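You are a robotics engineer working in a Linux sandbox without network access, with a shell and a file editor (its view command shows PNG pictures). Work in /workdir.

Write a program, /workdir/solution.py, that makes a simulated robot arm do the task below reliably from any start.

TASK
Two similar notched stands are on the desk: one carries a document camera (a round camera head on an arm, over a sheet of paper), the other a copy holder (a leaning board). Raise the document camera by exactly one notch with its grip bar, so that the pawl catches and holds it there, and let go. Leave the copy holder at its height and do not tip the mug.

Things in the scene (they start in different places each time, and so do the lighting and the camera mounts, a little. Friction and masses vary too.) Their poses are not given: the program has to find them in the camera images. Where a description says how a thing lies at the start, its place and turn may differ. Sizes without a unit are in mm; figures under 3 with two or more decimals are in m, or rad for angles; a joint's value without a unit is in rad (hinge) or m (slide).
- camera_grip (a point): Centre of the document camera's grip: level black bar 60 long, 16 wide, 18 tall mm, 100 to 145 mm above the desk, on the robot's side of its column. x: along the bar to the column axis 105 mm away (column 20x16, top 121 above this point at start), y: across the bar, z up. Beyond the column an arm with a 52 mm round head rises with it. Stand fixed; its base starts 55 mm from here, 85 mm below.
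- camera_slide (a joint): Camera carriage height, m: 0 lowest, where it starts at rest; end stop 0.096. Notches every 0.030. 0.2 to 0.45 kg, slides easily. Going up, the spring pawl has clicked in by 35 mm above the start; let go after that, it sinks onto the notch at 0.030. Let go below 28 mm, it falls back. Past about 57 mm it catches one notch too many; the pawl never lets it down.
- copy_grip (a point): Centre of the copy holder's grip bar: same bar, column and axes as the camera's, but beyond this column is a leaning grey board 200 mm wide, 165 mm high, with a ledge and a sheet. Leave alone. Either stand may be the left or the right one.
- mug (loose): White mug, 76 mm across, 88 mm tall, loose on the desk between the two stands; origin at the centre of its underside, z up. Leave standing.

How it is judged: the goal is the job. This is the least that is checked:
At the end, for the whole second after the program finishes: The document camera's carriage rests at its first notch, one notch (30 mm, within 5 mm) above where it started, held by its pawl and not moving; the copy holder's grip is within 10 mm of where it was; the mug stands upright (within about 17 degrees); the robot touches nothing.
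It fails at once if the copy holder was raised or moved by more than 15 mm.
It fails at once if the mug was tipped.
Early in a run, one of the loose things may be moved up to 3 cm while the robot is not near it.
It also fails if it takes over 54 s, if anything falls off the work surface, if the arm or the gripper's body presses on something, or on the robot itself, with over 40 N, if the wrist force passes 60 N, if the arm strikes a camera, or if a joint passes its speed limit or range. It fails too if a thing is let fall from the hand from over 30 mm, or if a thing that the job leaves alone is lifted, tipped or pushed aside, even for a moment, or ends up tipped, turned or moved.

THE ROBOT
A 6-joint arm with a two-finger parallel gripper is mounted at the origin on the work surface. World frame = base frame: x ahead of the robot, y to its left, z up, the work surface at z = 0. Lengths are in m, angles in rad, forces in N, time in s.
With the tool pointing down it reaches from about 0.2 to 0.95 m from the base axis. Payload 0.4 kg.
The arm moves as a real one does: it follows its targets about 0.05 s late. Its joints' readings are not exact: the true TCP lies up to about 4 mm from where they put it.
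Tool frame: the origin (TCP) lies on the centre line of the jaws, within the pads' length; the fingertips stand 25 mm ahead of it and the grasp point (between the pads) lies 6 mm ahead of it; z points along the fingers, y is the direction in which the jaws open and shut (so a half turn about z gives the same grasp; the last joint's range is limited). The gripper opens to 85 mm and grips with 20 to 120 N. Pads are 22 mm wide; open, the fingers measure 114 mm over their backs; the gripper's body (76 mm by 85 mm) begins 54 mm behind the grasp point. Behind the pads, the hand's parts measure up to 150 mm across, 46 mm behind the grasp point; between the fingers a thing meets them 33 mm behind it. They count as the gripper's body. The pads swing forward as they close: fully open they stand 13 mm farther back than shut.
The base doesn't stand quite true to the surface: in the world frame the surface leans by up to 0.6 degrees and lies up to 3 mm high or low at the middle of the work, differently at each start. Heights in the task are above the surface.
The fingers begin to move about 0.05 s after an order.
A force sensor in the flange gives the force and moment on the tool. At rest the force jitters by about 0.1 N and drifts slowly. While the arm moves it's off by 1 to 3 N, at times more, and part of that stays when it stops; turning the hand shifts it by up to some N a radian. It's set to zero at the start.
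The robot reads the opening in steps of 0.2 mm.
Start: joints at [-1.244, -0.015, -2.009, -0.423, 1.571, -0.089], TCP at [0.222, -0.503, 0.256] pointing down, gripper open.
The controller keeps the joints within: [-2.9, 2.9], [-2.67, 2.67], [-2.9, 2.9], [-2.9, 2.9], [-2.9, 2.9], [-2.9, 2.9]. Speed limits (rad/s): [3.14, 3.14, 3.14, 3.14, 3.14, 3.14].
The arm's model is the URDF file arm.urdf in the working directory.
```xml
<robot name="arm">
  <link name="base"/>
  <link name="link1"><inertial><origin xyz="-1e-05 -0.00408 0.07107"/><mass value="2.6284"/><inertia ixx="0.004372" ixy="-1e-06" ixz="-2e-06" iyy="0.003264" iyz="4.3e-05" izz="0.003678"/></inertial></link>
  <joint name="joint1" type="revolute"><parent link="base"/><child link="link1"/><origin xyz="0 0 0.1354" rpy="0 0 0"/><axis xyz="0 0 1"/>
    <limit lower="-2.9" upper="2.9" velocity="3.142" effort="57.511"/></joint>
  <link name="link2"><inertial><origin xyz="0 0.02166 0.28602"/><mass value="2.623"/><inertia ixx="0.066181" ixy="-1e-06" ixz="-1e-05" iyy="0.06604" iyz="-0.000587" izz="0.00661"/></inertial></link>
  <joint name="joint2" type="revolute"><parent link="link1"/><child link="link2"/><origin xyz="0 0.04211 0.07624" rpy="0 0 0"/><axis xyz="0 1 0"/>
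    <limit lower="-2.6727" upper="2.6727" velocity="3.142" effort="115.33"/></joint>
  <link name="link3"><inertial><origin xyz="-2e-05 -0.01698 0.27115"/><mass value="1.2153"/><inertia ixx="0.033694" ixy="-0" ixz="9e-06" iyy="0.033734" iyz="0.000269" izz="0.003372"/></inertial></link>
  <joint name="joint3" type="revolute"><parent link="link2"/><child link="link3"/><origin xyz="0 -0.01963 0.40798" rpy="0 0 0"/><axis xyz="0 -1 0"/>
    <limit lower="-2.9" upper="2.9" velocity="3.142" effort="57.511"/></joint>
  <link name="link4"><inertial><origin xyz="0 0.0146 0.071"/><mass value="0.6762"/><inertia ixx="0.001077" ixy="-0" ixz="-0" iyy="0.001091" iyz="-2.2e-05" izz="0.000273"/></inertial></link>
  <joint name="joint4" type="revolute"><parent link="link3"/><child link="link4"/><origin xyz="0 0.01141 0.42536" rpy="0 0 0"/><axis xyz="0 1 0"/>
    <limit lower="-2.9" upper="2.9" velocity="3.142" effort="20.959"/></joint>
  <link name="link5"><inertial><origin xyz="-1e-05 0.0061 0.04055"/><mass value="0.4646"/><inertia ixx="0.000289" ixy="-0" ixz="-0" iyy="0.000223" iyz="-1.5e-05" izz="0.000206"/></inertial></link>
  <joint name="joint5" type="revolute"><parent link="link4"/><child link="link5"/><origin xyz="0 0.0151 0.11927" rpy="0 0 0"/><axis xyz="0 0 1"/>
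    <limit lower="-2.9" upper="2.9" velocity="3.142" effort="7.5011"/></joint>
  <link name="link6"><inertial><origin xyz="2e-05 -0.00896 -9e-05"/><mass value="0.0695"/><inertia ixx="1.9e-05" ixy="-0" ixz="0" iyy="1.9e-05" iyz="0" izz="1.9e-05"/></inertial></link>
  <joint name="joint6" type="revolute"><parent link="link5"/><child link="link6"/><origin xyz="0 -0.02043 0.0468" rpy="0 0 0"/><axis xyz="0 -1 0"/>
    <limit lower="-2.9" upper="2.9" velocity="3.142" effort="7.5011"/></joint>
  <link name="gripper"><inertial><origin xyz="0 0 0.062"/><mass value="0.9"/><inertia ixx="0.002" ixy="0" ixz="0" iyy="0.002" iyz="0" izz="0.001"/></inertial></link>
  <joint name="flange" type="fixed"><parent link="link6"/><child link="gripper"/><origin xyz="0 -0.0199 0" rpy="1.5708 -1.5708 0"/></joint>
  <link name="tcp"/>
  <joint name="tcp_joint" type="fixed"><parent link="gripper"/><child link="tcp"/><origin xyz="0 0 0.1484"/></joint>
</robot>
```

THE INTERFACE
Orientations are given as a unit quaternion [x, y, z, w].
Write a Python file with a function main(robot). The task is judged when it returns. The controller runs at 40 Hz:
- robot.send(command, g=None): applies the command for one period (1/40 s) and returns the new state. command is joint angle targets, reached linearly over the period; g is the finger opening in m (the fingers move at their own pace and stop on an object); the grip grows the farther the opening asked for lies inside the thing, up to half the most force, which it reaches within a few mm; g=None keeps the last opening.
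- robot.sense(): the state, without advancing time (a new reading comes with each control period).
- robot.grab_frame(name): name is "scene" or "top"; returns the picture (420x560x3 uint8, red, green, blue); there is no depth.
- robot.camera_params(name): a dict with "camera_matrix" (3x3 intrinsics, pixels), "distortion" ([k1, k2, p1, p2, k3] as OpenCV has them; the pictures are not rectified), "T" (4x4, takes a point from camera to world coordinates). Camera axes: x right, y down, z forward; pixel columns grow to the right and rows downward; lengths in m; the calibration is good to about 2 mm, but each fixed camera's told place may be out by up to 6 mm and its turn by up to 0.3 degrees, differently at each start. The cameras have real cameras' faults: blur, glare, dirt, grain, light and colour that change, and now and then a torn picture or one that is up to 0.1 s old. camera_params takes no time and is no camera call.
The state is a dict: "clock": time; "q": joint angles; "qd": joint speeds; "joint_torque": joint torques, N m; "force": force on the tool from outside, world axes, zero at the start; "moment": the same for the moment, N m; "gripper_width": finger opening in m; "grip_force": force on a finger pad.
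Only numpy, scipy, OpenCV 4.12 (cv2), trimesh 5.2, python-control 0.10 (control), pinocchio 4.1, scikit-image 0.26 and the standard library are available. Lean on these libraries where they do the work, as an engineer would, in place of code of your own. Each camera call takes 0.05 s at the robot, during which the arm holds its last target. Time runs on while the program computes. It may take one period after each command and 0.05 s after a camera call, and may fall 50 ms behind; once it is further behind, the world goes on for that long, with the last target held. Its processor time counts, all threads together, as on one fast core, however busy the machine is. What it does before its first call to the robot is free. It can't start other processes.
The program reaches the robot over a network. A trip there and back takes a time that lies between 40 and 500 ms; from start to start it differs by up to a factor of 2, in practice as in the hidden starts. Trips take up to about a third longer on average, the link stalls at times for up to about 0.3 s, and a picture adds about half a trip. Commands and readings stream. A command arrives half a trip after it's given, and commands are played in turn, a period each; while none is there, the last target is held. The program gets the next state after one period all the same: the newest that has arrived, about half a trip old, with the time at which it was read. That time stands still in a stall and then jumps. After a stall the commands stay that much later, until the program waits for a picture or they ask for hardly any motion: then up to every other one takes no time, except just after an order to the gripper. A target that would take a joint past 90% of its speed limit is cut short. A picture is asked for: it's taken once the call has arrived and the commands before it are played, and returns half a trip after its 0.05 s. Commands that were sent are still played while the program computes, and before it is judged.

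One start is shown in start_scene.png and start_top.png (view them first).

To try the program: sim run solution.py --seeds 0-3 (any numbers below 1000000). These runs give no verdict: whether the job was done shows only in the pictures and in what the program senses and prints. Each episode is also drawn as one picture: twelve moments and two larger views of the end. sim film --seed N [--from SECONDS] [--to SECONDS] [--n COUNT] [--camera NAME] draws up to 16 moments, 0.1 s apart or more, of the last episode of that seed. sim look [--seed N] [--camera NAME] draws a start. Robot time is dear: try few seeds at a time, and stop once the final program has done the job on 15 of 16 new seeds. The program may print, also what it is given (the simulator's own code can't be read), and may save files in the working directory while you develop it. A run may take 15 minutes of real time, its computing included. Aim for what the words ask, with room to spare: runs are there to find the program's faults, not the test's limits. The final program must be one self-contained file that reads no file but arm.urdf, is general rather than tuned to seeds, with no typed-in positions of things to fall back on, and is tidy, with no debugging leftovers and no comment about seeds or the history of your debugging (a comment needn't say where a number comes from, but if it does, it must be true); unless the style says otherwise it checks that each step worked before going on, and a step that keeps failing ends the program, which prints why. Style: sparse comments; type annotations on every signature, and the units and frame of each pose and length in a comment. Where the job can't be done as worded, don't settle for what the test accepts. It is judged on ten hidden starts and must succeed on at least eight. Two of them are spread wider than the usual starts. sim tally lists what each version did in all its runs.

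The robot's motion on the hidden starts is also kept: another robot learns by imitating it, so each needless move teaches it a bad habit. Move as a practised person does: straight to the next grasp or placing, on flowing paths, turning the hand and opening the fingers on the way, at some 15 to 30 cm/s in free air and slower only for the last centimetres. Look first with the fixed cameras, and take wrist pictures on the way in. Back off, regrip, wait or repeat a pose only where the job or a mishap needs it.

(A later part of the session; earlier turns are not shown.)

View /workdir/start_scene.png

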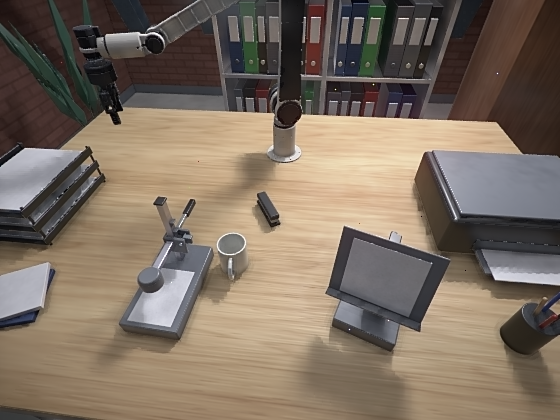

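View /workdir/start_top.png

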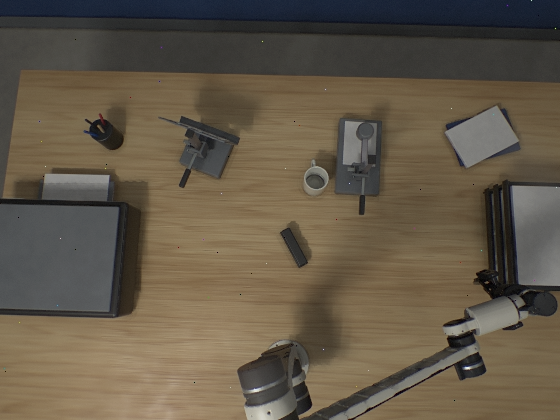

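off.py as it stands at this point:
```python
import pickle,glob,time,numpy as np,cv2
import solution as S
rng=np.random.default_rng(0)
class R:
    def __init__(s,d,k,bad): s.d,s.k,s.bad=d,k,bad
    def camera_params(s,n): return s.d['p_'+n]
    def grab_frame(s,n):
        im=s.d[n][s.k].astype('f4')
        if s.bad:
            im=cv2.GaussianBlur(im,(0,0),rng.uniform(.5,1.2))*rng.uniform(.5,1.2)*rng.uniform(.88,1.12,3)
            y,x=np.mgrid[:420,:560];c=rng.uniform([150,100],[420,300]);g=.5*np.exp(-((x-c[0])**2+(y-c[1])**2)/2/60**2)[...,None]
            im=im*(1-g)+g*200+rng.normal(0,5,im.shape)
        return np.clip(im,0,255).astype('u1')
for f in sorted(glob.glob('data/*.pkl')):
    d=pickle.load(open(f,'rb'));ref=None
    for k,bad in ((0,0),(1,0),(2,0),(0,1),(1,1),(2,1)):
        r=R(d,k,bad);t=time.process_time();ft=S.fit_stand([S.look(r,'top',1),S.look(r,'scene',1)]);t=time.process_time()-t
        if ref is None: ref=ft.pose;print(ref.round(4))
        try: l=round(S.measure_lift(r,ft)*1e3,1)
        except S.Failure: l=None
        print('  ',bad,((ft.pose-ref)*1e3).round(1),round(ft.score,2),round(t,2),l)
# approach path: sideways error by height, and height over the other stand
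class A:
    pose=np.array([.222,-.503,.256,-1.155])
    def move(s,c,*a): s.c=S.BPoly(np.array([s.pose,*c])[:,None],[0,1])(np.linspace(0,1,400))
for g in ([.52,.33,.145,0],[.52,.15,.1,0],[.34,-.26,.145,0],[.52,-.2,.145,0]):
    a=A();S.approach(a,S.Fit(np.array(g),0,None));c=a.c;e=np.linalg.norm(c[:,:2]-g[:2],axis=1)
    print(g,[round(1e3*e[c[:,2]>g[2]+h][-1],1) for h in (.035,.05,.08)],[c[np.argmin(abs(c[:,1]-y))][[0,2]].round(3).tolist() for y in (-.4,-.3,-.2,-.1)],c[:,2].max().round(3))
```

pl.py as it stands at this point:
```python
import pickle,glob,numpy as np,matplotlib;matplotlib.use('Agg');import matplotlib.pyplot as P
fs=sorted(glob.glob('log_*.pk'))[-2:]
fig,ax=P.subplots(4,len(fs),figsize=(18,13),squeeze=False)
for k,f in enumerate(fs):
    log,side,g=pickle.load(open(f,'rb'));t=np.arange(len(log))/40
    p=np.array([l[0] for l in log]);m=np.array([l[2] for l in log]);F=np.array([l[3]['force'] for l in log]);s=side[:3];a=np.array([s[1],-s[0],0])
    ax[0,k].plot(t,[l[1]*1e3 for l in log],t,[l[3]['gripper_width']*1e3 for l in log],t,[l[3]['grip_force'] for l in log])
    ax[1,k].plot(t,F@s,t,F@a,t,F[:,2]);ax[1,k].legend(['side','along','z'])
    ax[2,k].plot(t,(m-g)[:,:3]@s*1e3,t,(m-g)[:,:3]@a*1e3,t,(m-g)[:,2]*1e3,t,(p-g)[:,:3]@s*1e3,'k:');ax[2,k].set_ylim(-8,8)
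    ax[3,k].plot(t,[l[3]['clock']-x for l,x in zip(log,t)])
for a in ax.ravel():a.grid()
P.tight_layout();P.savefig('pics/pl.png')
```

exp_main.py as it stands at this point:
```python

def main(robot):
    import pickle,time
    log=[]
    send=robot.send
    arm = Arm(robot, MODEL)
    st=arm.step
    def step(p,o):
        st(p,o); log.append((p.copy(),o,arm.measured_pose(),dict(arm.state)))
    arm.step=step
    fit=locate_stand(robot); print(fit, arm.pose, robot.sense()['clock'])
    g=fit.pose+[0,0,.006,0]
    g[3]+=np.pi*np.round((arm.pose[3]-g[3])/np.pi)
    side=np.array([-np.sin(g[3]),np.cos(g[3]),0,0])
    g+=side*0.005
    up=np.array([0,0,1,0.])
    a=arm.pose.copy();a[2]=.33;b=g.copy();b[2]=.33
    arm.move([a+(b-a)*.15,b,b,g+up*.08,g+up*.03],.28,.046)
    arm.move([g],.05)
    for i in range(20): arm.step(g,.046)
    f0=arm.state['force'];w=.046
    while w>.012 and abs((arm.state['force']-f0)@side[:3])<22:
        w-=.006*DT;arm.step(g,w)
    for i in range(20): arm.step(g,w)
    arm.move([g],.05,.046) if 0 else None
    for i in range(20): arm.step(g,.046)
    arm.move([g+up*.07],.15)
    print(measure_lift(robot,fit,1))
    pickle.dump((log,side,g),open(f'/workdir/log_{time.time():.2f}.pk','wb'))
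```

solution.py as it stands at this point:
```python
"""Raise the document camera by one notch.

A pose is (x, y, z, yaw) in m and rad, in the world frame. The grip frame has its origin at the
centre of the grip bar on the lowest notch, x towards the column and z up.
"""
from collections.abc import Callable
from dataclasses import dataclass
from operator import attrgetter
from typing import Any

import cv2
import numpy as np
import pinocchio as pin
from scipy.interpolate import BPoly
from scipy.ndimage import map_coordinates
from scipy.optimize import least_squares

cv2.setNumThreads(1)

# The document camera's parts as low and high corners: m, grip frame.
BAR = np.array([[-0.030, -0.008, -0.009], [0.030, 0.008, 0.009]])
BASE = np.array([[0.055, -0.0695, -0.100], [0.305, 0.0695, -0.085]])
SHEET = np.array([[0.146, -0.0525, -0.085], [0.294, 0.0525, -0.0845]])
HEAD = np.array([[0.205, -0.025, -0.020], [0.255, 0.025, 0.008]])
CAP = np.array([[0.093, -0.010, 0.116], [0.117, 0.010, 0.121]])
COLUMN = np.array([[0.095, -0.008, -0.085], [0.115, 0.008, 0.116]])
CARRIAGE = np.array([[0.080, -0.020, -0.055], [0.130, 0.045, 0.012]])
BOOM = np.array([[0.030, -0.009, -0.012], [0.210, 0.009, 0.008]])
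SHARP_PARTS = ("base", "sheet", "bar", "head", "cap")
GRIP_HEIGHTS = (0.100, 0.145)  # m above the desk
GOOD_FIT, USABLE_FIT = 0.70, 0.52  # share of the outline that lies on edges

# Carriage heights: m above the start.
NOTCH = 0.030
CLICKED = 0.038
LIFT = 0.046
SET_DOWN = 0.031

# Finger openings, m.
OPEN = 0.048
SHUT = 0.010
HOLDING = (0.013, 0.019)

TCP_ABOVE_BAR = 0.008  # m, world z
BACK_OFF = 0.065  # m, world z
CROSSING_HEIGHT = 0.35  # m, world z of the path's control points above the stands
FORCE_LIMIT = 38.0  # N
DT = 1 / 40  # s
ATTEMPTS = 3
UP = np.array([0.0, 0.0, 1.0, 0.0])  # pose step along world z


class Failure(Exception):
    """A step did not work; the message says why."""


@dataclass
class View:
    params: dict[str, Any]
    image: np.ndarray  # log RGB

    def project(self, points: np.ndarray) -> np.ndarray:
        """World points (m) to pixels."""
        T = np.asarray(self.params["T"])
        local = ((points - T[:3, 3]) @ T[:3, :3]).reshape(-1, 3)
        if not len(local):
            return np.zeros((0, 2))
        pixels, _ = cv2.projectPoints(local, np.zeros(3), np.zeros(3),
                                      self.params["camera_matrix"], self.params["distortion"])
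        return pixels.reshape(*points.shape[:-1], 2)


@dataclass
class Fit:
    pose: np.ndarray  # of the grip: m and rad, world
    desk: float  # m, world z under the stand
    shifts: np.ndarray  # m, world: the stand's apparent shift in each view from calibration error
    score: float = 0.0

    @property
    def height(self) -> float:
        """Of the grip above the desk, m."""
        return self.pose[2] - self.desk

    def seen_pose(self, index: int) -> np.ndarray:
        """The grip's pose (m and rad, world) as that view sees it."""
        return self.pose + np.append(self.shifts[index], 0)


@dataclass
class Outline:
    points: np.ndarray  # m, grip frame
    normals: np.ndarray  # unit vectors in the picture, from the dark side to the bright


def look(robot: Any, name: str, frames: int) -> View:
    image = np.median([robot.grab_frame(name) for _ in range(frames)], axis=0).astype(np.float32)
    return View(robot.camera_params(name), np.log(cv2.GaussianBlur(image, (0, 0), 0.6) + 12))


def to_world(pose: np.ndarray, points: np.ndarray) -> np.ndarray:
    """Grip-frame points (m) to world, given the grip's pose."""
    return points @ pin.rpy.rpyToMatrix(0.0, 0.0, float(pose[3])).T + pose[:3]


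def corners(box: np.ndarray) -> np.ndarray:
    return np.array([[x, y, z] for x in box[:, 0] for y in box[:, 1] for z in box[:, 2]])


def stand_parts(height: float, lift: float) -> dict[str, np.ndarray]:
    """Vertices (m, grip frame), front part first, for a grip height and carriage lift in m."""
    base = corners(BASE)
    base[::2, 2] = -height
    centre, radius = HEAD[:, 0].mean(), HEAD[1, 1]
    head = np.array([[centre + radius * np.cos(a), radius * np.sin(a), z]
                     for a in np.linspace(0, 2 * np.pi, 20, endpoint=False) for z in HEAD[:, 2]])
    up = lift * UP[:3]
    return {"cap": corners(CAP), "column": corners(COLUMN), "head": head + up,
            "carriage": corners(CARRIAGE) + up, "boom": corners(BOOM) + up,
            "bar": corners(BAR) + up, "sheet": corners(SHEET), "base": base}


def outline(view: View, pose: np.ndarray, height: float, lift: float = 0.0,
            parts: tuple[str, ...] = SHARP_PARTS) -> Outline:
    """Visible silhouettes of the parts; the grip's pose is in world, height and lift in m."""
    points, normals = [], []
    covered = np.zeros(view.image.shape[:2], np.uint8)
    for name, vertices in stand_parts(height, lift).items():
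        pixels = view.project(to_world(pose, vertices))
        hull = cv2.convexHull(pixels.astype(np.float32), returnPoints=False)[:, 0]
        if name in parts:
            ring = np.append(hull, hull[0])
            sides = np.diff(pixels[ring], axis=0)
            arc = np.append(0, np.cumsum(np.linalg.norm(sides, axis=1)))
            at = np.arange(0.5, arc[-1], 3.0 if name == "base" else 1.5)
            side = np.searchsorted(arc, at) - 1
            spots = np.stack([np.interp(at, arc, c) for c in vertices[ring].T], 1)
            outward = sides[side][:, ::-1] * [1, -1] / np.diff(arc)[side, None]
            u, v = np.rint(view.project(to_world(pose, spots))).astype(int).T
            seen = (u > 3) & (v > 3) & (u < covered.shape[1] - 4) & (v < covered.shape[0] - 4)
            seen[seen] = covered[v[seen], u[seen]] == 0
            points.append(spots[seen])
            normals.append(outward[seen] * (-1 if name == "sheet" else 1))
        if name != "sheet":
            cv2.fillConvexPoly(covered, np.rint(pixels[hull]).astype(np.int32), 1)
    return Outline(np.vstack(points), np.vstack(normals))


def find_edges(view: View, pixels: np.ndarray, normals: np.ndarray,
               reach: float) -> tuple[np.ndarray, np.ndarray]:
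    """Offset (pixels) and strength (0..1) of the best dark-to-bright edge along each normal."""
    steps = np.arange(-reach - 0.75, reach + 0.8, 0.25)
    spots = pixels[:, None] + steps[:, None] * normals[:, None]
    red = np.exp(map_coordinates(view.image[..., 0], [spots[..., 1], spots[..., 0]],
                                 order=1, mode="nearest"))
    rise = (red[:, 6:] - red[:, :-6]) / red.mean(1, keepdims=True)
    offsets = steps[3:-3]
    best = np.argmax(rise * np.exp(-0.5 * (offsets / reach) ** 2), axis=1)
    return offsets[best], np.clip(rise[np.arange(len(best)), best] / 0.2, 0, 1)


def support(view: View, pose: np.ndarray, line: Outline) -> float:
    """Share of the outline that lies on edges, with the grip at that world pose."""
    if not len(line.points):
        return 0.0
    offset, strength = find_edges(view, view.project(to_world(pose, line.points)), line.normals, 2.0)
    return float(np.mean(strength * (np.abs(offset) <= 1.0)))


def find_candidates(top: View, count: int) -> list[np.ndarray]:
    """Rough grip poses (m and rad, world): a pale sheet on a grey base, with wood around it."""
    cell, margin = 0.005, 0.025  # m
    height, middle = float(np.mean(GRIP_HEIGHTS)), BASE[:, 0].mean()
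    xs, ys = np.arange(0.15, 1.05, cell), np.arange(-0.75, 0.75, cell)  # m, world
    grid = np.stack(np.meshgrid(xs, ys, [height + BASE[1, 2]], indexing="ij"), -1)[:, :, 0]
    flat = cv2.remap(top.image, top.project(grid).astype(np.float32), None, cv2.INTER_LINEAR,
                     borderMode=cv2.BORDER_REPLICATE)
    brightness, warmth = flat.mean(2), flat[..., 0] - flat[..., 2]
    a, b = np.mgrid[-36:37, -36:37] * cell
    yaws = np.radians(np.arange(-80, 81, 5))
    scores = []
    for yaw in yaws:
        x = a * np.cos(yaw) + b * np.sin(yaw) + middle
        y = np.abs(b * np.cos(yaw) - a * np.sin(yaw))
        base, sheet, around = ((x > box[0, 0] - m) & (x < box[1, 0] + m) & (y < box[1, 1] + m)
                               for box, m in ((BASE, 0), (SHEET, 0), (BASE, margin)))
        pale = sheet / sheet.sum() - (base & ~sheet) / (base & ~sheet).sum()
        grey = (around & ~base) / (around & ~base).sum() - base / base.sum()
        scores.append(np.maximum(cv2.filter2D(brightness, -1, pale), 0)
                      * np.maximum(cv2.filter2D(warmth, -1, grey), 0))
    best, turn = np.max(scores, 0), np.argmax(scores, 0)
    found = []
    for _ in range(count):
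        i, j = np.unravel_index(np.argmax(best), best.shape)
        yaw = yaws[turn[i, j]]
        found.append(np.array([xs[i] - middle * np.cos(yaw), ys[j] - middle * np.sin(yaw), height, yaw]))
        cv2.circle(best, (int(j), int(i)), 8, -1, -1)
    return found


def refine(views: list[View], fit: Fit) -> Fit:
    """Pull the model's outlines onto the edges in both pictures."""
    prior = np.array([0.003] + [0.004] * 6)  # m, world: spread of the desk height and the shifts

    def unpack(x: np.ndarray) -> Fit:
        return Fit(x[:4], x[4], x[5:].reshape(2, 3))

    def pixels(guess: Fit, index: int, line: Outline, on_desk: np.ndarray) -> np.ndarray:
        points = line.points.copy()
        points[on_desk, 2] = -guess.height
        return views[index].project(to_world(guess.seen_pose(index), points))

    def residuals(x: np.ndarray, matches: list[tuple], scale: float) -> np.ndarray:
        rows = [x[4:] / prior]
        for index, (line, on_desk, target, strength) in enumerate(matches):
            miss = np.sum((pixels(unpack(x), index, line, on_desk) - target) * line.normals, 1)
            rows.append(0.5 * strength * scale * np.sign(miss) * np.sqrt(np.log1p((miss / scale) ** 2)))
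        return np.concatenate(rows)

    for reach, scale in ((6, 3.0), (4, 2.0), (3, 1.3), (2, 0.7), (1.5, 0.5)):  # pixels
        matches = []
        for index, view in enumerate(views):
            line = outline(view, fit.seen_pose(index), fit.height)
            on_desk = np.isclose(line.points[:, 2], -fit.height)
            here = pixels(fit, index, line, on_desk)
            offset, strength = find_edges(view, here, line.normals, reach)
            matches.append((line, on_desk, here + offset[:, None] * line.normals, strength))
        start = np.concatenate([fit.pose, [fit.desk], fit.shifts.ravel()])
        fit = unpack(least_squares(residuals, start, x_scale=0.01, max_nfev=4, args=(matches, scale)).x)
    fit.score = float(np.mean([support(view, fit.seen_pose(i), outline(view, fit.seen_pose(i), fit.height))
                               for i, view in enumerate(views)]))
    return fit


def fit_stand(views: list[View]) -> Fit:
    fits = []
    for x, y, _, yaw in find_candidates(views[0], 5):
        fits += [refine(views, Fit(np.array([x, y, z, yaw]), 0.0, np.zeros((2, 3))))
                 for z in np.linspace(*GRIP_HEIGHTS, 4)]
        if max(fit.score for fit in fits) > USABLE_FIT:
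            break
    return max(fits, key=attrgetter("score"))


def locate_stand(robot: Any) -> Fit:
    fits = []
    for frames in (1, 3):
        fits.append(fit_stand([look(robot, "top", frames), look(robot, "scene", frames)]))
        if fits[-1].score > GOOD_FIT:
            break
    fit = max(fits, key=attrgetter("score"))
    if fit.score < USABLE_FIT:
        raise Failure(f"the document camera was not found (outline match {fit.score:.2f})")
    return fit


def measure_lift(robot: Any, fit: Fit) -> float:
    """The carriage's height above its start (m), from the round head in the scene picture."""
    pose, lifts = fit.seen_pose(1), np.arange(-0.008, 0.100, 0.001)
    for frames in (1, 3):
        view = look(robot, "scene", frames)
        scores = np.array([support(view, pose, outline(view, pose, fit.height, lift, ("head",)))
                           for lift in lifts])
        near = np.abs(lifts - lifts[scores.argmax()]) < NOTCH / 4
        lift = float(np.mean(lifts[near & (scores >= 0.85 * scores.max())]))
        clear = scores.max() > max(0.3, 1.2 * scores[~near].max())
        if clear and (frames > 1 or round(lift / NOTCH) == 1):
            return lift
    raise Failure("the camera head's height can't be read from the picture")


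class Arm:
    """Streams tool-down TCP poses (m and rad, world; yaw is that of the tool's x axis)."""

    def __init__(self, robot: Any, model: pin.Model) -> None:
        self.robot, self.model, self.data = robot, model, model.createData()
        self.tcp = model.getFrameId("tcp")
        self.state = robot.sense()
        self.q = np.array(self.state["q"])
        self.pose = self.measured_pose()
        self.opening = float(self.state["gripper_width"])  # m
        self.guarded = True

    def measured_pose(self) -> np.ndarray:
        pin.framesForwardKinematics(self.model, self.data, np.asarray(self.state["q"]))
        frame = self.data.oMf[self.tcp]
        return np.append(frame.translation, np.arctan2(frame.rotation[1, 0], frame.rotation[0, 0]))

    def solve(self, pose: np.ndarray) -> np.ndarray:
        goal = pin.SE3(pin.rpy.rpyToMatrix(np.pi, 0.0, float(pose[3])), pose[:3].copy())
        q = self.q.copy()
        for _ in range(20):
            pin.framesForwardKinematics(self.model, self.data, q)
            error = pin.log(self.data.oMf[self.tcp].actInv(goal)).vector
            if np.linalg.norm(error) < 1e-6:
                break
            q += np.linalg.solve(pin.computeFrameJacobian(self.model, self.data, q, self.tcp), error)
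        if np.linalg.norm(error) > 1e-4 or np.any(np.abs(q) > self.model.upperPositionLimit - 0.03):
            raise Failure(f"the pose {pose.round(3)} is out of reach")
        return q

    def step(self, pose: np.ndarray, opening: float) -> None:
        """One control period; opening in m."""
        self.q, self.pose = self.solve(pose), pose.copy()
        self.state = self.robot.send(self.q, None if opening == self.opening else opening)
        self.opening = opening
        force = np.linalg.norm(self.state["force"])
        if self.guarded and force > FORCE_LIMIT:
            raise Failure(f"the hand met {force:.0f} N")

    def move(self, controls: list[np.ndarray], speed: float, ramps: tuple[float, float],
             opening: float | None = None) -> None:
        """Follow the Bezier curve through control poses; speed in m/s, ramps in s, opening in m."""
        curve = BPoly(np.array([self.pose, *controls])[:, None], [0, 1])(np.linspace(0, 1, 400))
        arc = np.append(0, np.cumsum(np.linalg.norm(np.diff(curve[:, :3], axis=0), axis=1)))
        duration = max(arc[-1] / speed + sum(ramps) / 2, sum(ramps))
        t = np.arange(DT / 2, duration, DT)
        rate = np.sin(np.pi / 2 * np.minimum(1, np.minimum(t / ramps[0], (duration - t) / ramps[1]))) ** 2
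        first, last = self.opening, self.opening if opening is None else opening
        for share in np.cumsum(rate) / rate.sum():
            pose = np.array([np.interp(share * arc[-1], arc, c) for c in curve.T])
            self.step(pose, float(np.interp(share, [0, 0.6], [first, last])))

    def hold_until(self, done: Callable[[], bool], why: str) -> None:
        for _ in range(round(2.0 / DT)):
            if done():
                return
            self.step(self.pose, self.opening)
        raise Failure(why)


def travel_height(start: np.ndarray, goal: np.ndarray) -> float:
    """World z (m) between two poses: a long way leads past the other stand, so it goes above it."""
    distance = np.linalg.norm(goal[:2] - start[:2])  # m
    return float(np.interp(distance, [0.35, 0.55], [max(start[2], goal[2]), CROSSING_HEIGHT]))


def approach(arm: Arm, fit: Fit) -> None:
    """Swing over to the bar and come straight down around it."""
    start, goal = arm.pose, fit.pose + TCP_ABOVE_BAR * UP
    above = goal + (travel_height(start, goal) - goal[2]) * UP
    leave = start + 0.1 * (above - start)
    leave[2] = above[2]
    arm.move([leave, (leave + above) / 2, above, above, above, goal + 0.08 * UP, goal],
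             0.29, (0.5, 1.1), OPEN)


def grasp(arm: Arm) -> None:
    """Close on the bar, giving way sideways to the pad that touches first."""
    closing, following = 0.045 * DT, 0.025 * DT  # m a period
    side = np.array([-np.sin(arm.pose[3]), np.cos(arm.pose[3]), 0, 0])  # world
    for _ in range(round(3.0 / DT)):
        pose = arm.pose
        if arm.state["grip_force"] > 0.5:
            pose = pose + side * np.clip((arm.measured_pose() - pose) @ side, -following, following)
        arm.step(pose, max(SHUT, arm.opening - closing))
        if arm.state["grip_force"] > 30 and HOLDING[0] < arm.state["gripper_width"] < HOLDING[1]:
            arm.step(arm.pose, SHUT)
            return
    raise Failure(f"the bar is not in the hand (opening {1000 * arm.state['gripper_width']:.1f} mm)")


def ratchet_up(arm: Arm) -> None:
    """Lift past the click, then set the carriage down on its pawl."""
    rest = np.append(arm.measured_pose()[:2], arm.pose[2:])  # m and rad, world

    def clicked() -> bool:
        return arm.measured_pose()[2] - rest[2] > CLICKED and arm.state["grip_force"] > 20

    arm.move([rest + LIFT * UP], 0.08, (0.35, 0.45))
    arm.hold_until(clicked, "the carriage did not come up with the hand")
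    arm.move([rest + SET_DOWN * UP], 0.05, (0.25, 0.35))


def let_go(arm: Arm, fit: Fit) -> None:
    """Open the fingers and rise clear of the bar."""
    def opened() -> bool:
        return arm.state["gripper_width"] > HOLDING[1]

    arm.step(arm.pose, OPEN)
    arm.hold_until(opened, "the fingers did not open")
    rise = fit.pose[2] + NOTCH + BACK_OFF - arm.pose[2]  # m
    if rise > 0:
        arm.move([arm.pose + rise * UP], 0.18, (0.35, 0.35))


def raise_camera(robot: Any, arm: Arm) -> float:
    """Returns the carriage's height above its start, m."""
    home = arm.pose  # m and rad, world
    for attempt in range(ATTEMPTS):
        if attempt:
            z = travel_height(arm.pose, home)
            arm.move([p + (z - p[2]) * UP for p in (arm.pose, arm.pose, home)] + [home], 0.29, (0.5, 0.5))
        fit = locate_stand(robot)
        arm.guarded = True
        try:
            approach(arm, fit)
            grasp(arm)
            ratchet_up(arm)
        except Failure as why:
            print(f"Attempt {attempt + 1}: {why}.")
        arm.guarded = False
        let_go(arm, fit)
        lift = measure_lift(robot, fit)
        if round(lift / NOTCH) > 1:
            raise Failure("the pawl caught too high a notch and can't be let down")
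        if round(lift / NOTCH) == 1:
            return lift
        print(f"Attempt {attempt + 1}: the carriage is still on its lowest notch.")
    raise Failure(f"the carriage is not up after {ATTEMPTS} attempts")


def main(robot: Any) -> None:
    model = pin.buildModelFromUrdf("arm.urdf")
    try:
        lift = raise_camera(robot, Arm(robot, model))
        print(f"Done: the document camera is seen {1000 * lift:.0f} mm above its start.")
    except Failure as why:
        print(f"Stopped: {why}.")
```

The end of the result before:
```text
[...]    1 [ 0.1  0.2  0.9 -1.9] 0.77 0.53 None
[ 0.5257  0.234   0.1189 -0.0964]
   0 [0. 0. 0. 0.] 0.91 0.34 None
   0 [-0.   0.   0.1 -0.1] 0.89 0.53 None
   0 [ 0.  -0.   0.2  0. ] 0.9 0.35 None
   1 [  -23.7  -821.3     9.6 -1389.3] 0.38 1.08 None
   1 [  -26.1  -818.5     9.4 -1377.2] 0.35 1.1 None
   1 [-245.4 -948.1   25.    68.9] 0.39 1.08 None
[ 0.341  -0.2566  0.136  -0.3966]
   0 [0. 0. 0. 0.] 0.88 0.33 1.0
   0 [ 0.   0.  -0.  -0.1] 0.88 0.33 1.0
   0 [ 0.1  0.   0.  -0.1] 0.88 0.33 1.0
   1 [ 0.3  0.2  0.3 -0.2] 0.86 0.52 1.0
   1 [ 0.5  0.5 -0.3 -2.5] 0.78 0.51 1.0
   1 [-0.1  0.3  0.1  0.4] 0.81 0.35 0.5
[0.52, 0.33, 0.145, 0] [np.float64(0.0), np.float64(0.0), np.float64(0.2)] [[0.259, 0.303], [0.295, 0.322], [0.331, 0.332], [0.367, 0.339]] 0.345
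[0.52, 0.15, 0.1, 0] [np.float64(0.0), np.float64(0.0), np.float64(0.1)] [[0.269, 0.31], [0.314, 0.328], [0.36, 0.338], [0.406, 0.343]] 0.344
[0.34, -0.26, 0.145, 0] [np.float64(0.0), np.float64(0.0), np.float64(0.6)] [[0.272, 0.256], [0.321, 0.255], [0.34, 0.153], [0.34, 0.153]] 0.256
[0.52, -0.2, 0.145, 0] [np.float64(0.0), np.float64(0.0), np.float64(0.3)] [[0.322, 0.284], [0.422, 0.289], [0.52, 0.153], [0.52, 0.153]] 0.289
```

```bash
cd /workdir; python3 - <<'E'
s=open('solution.py').read()
a=s.index("    brightness, warmth = flat.mean(2)");b=s.index("    best, turn = np.max")
s=s[:a]+'''    slope = np.array(np.gradient(flat[..., 0]))
    slope /= np.linalg.norm(slope, axis=0) + 0.03
    a, b = np.mgrid[-32:33, -32:33] * cell
    yaws = np.radians(np.arange(-80, 81, 4))

    def match(box: np.ndarray, yaw: float, sign: float) -> np.ndarray:
        x = a * np.cos(yaw) + b * np.sin(yaw) + middle
        y = b * np.cos(yaw) - a * np.sin(yaw)
        inside = np.minimum(np.minimum(x - box[0, 0], box[1, 0] - x), box[1, 1] - np.abs(y))  # m
        kernels = np.gradient(sign * np.clip(inside / cell, -1, 1))
        return np.maximum(sum(cv2.filter2D(s, -1, k) for s, k in zip(slope, kernels)), 0)

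    scores = [match(SHEET, yaw, 1) * match(BASE, yaw, -1) for yaw in yaws]
'''+s[b:]
s=s.replace("cell, margin = 0.005, 0.025  # m","cell = 0.005  # m").replace("a pale sheet on a grey base, with wood around it","the edges of a pale sheet on a dark base")
open('solution.py','w').write(s)
E
OMP_NUM_THREADS=1 python3 off.py | head -56
cat > o2.py <<'E'
import pickle,glob,numpy as np,matplotlib;matplotlib.use('Agg');import matplotlib.pyplot as P
import solution as S
class R:
    def __init__(s,d): s.d=d
    def camera_params(s,n): return s.d['p_'+n]
    def grab_frame(s,n): return s.d[n][0]
fig,ax=P.subplots(2,4,figsize=(16,7))
for a,f in zip(ax.ravel(),sorted(glob.glob('data/*.pkl'))):
    r=R(pickle.load(open(f,'rb')));ft=S.locate_stand(r);v=S.look(r,'scene',1);L=np.arange(-.008,.1,.001);p=ft.seen_pose(1)
    for parts in (('head',),('head','bar')): a.plot(L,[S.support(v,p,S.outline(v,p,ft.height,l,parts)) for l in L])
P.savefig('pics/pl.png')
E
python3 o2.py
```

View /workdir/pics/pl.png

```text
[ 0.4858  0.1596  0.1386 -0.042 ]
   0 [0. 0. 0. 0.] 0.89 0.67 -1.0
   0 [ 0.   0.1 -0.3 -0.3] 0.89 0.67 -1.0
   0 [-0.  -0.  -0.1  0.1] 0.89 0.68 -1.0
   1 [ 0.2 -0.   1.  -0.3] 0.81 0.7 -0.5
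   1 [ 0.2 -0.1  0.4 -0. ] 0.8 0.69 -1.5
   1 [ 0.   0.1  1.4 -0.9] 0.76 0.68 -2.0
[ 0.4058 -0.2733  0.1041  0.0075]
   0 [0. 0. 0. 0.] 0.95 0.64 1.0
   0 [-0.   0.   0.  -0.1] 0.95 0.66 1.0
   0 [-0.   0.   0.1 -0. ] 0.95 0.66 0.5
   1 [ 0.2 -0.1 -0.6  0.2] 0.75 0.7 1.0
   1 [ 0.1 -0.3 -1.1  1.2] 0.72 0.68 1.0
   1 [ 0.  -0.6 -1.9  1.1] 0.64 0.68 1.0
[ 0.4341  0.2897  0.1078 -0.2758]
   0 [0. 0. 0. 0.] 0.84 0.68 -2.5
   0 [-0.   0.1 -0.1 -0.5] 0.83 0.67 -2.0
   0 [ 0.   0.1 -0.  -0.5] 0.84 0.66 -2.0
   1 [ 0.5 -0.8  4.8  0.4] 0.72 0.68 -2.0
   1 [ 0.4 -0.3  1.9  0.5] 0.78 0.68 None
   1 [ 0.2 -0.2  2.   0.6] 0.6 0.69 -2.5
[ 0.427  -0.2251  0.1368 -0.306 ]
   0 [0. 0. 0. 0.] 0.85 0.66 0.5
   0 [-0. -0.  0.  0.] 0.86 0.66 0.5
   0 [ 0.   0.  -0.1 -0.3] 0.86 0.66 0.5
   1 [ 0.2  0.  -0.2 -0.3] 0.81 0.68 1.0
   1 [ 0.3  0.3 -0.1 -1.4] 0.75 0.68 1.0
   1 [-0.   0.1 -0.   0.2] 0.8 0.68 1.0
[ 0.4543 -0.2451  0.1232 -0.166 ]
   0 [0. 0. 0. 0.] 0.87 0.66 2.0
   0 [-0.   0.1 -0.1 -0.5] 0.86 0.66 1.5
   0 [ 0.   0.  -0.1 -0.1] 0.87 0.66 1.5
   1 [0.3 0.  0.6 0.6] 0.71 0.86 0.5
   1 [ 0.6 -0.7  0.2  2.7] 0.63 1.07 2.5
   1 [ 0.1 -0.8 -1.7  1.1] 0.64 0.69 1.0
[ 0.4273  0.3219  0.1458 -0.132 ]
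   0 [0. 0. 0. 0.] 0.84 0.67 0.0
   0 [-0.   0.  -0.  -0.2] 0.84 0.67 0.0
   0 [-0.   0.  -0.1 -0.1] 0.84 0.66 0.0
   1 [ 0.4 -0.5  1.8  0.1] 0.81 0.68 None
   1 [ 0.1 -0.1  0.8 -0.2] 0.7 0.69 0.0
   1 [ 0.1  0.1  0.9 -1.5] 0.77 0.68 None
[ 0.5257  0.234   0.1189 -0.0964]
   0 [0. 0. 0. 0.] 0.91 0.66 None
   0 [-0.  -0.   0.1 -0.1] 0.89 0.66 None
   0 [ 0.  -0.   0.2  0. ] 0.9 0.66 None
   1 [ 0.   0.1 -0.2  0.2] 0.72 0.68 None
   1 [-0.1 -0.2  0.4  0.2] 0.66 0.69 None
   1 [-0.1  0.1 -1.8  1.2] 0.47 1.39 None
[ 0.341  -0.2566  0.136  -0.3967]
   0 [0. 0. 0. 0.] 0.88 0.64 1.0
   0 [ 0. -0. -0. -0.] 0.88 0.64 1.0
   0 [ 0.  -0.   0.   0.1] 0.88 0.64 1.0
   1 [ 0.3  0.1  0.2 -0.1] 0.86 0.66 1.0
   1 [ 0.9  0.2 -0.1 -1.7] 0.79 0.66 1.0
   1 [-0.1  0.2  0.2  0.6] 0.81 0.66 0.0
```

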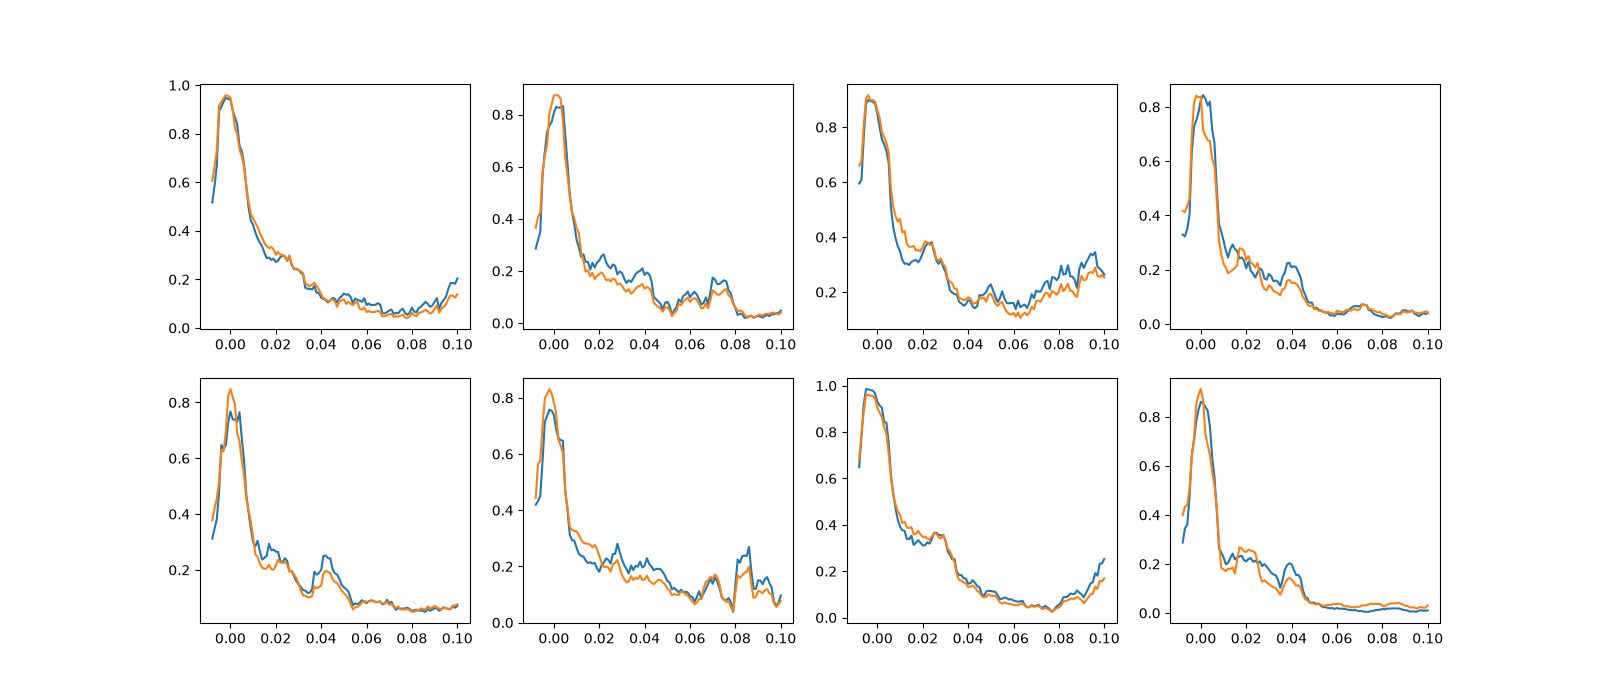

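```bash
cd /workdir; sed -i 's|< NOTCH / 4|< NOTCH / 2|; s|np.arange(-80, 81, 4)|np.arange(-75, 76, 5)|' solution.py
OMP_NUM_THREADS=1 python3 off.py | awk '/^   /' | awk '{print $(NF-2),$NF}' | tr '\n' ';'
cat > wrap.py <<'E'

_main=main
def main(robot):
    import pickle,time
    global locate_stand
    log=[];st=Arm.step;ls=locate_stand;F=[]
    def step(s,p,o):
        st(s,p,o);log.append((p.copy(),o,s.measured_pose(),dict(s.state)))
    def loc(r):
        f=ls(r);F.append(f);print(f.pose.round(4),round(f.score,2));return f
    Arm.step=step;locate_stand=loc
    _main(robot)
    g=F[-1].pose+TCP_ABOVE_BAR*UP
    pickle.dump((log,np.array([-np.sin(g[3]),np.cos(g[3]),0,0]),g),open(f'/workdir/log_{time.time():.2f}.pk','wb'))
E
cat solution.py wrap.py > dev.py; sim run dev.py --seeds 5-7; sed -i 's/\[-2:\]/[-3:]/; s/set_ylim(-8,8)/set_ylim(-10,55)/' pl.py; python3 pl.py
```

View /workdir/pics/pl.png

```text
0.89 -1.0;0.89 -1.0;0.89 -1.0;0.81 -0.5;0.8 -1.5;0.76 -2.0;0.95 1.0;0.95 1.0;0.95 0.5;0.75 1.0;0.72 1.0;0.64 1.0;0.84 -2.5;0.84 -2.0;0.84 -2.0;0.72 -2.0;0.78 0.0;0.6 -2.5;0.85 0.5;0.86 0.5;0.85 0.5;0.8 1.0;0.75 1.0;0.8 1.0;0.87 2.0;0.86 1.5;0.87 1.5;0.71 0.5;0.63 2.5;0.64 1.0;0.84 -0.5;0.84 0.0;0.84 0.0;0.81 0.5;0.7 0.0;0.77 0.0;0.91 -1.0;0.89 -1.0;0.9 -1.0;0.72 -1.5;0.66 -2.0;0.47 -2.0;0.88 1.0;0.88 1.0;0.88 1.0;0.86 1.0;0.79 1.0;0.81 0.0;seed 5: ran (8.86 s, 0.82 s of it while the program computed)
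  peaks (forces smoothed over 0.04 s; joint_speed as a share of its limit): {'wrist_N': 24.16, 'joint_speed': 0.29}
  printed:
    [ 0.4543 -0.2451  0.1233 -0.1659] 0.87
    Done: the document camera is seen 31 mm above its start.
seed 6: ran (11.16 s, 0.87 s of it while the program computed)
  peaks (forces smoothed over 0.04 s; joint_speed as a share of its limit): {'wrist_N': 15.31, 'joint_speed': 0.24}
  printed:
    [ 0.5257  0.234   0.1189 -0.0964] 0.91
    Done: the document camera is seen 28 mm above its start.
seed 7: ran (8.72 s, 0.82 s of it while the program computed)
  peaks (forces smoothed over 0.04 s; joint_speed as a share of its limit): {'wrist_N': 22.44, 'joint_speed': 0.23}
  printed:
    [ 0.341  -0.2566  0.136  -0.3967] 0.88
    Done: the document camera is seen 32 mm above its start.
seed 5 drawn, picture: /workdir/pics/film_13_5.png
seed 6 drawn, picture: /workdir/pics/film_13_6.png
seed 7 drawn, picture: /workdir/pics/film_13_7.png
3 run
```

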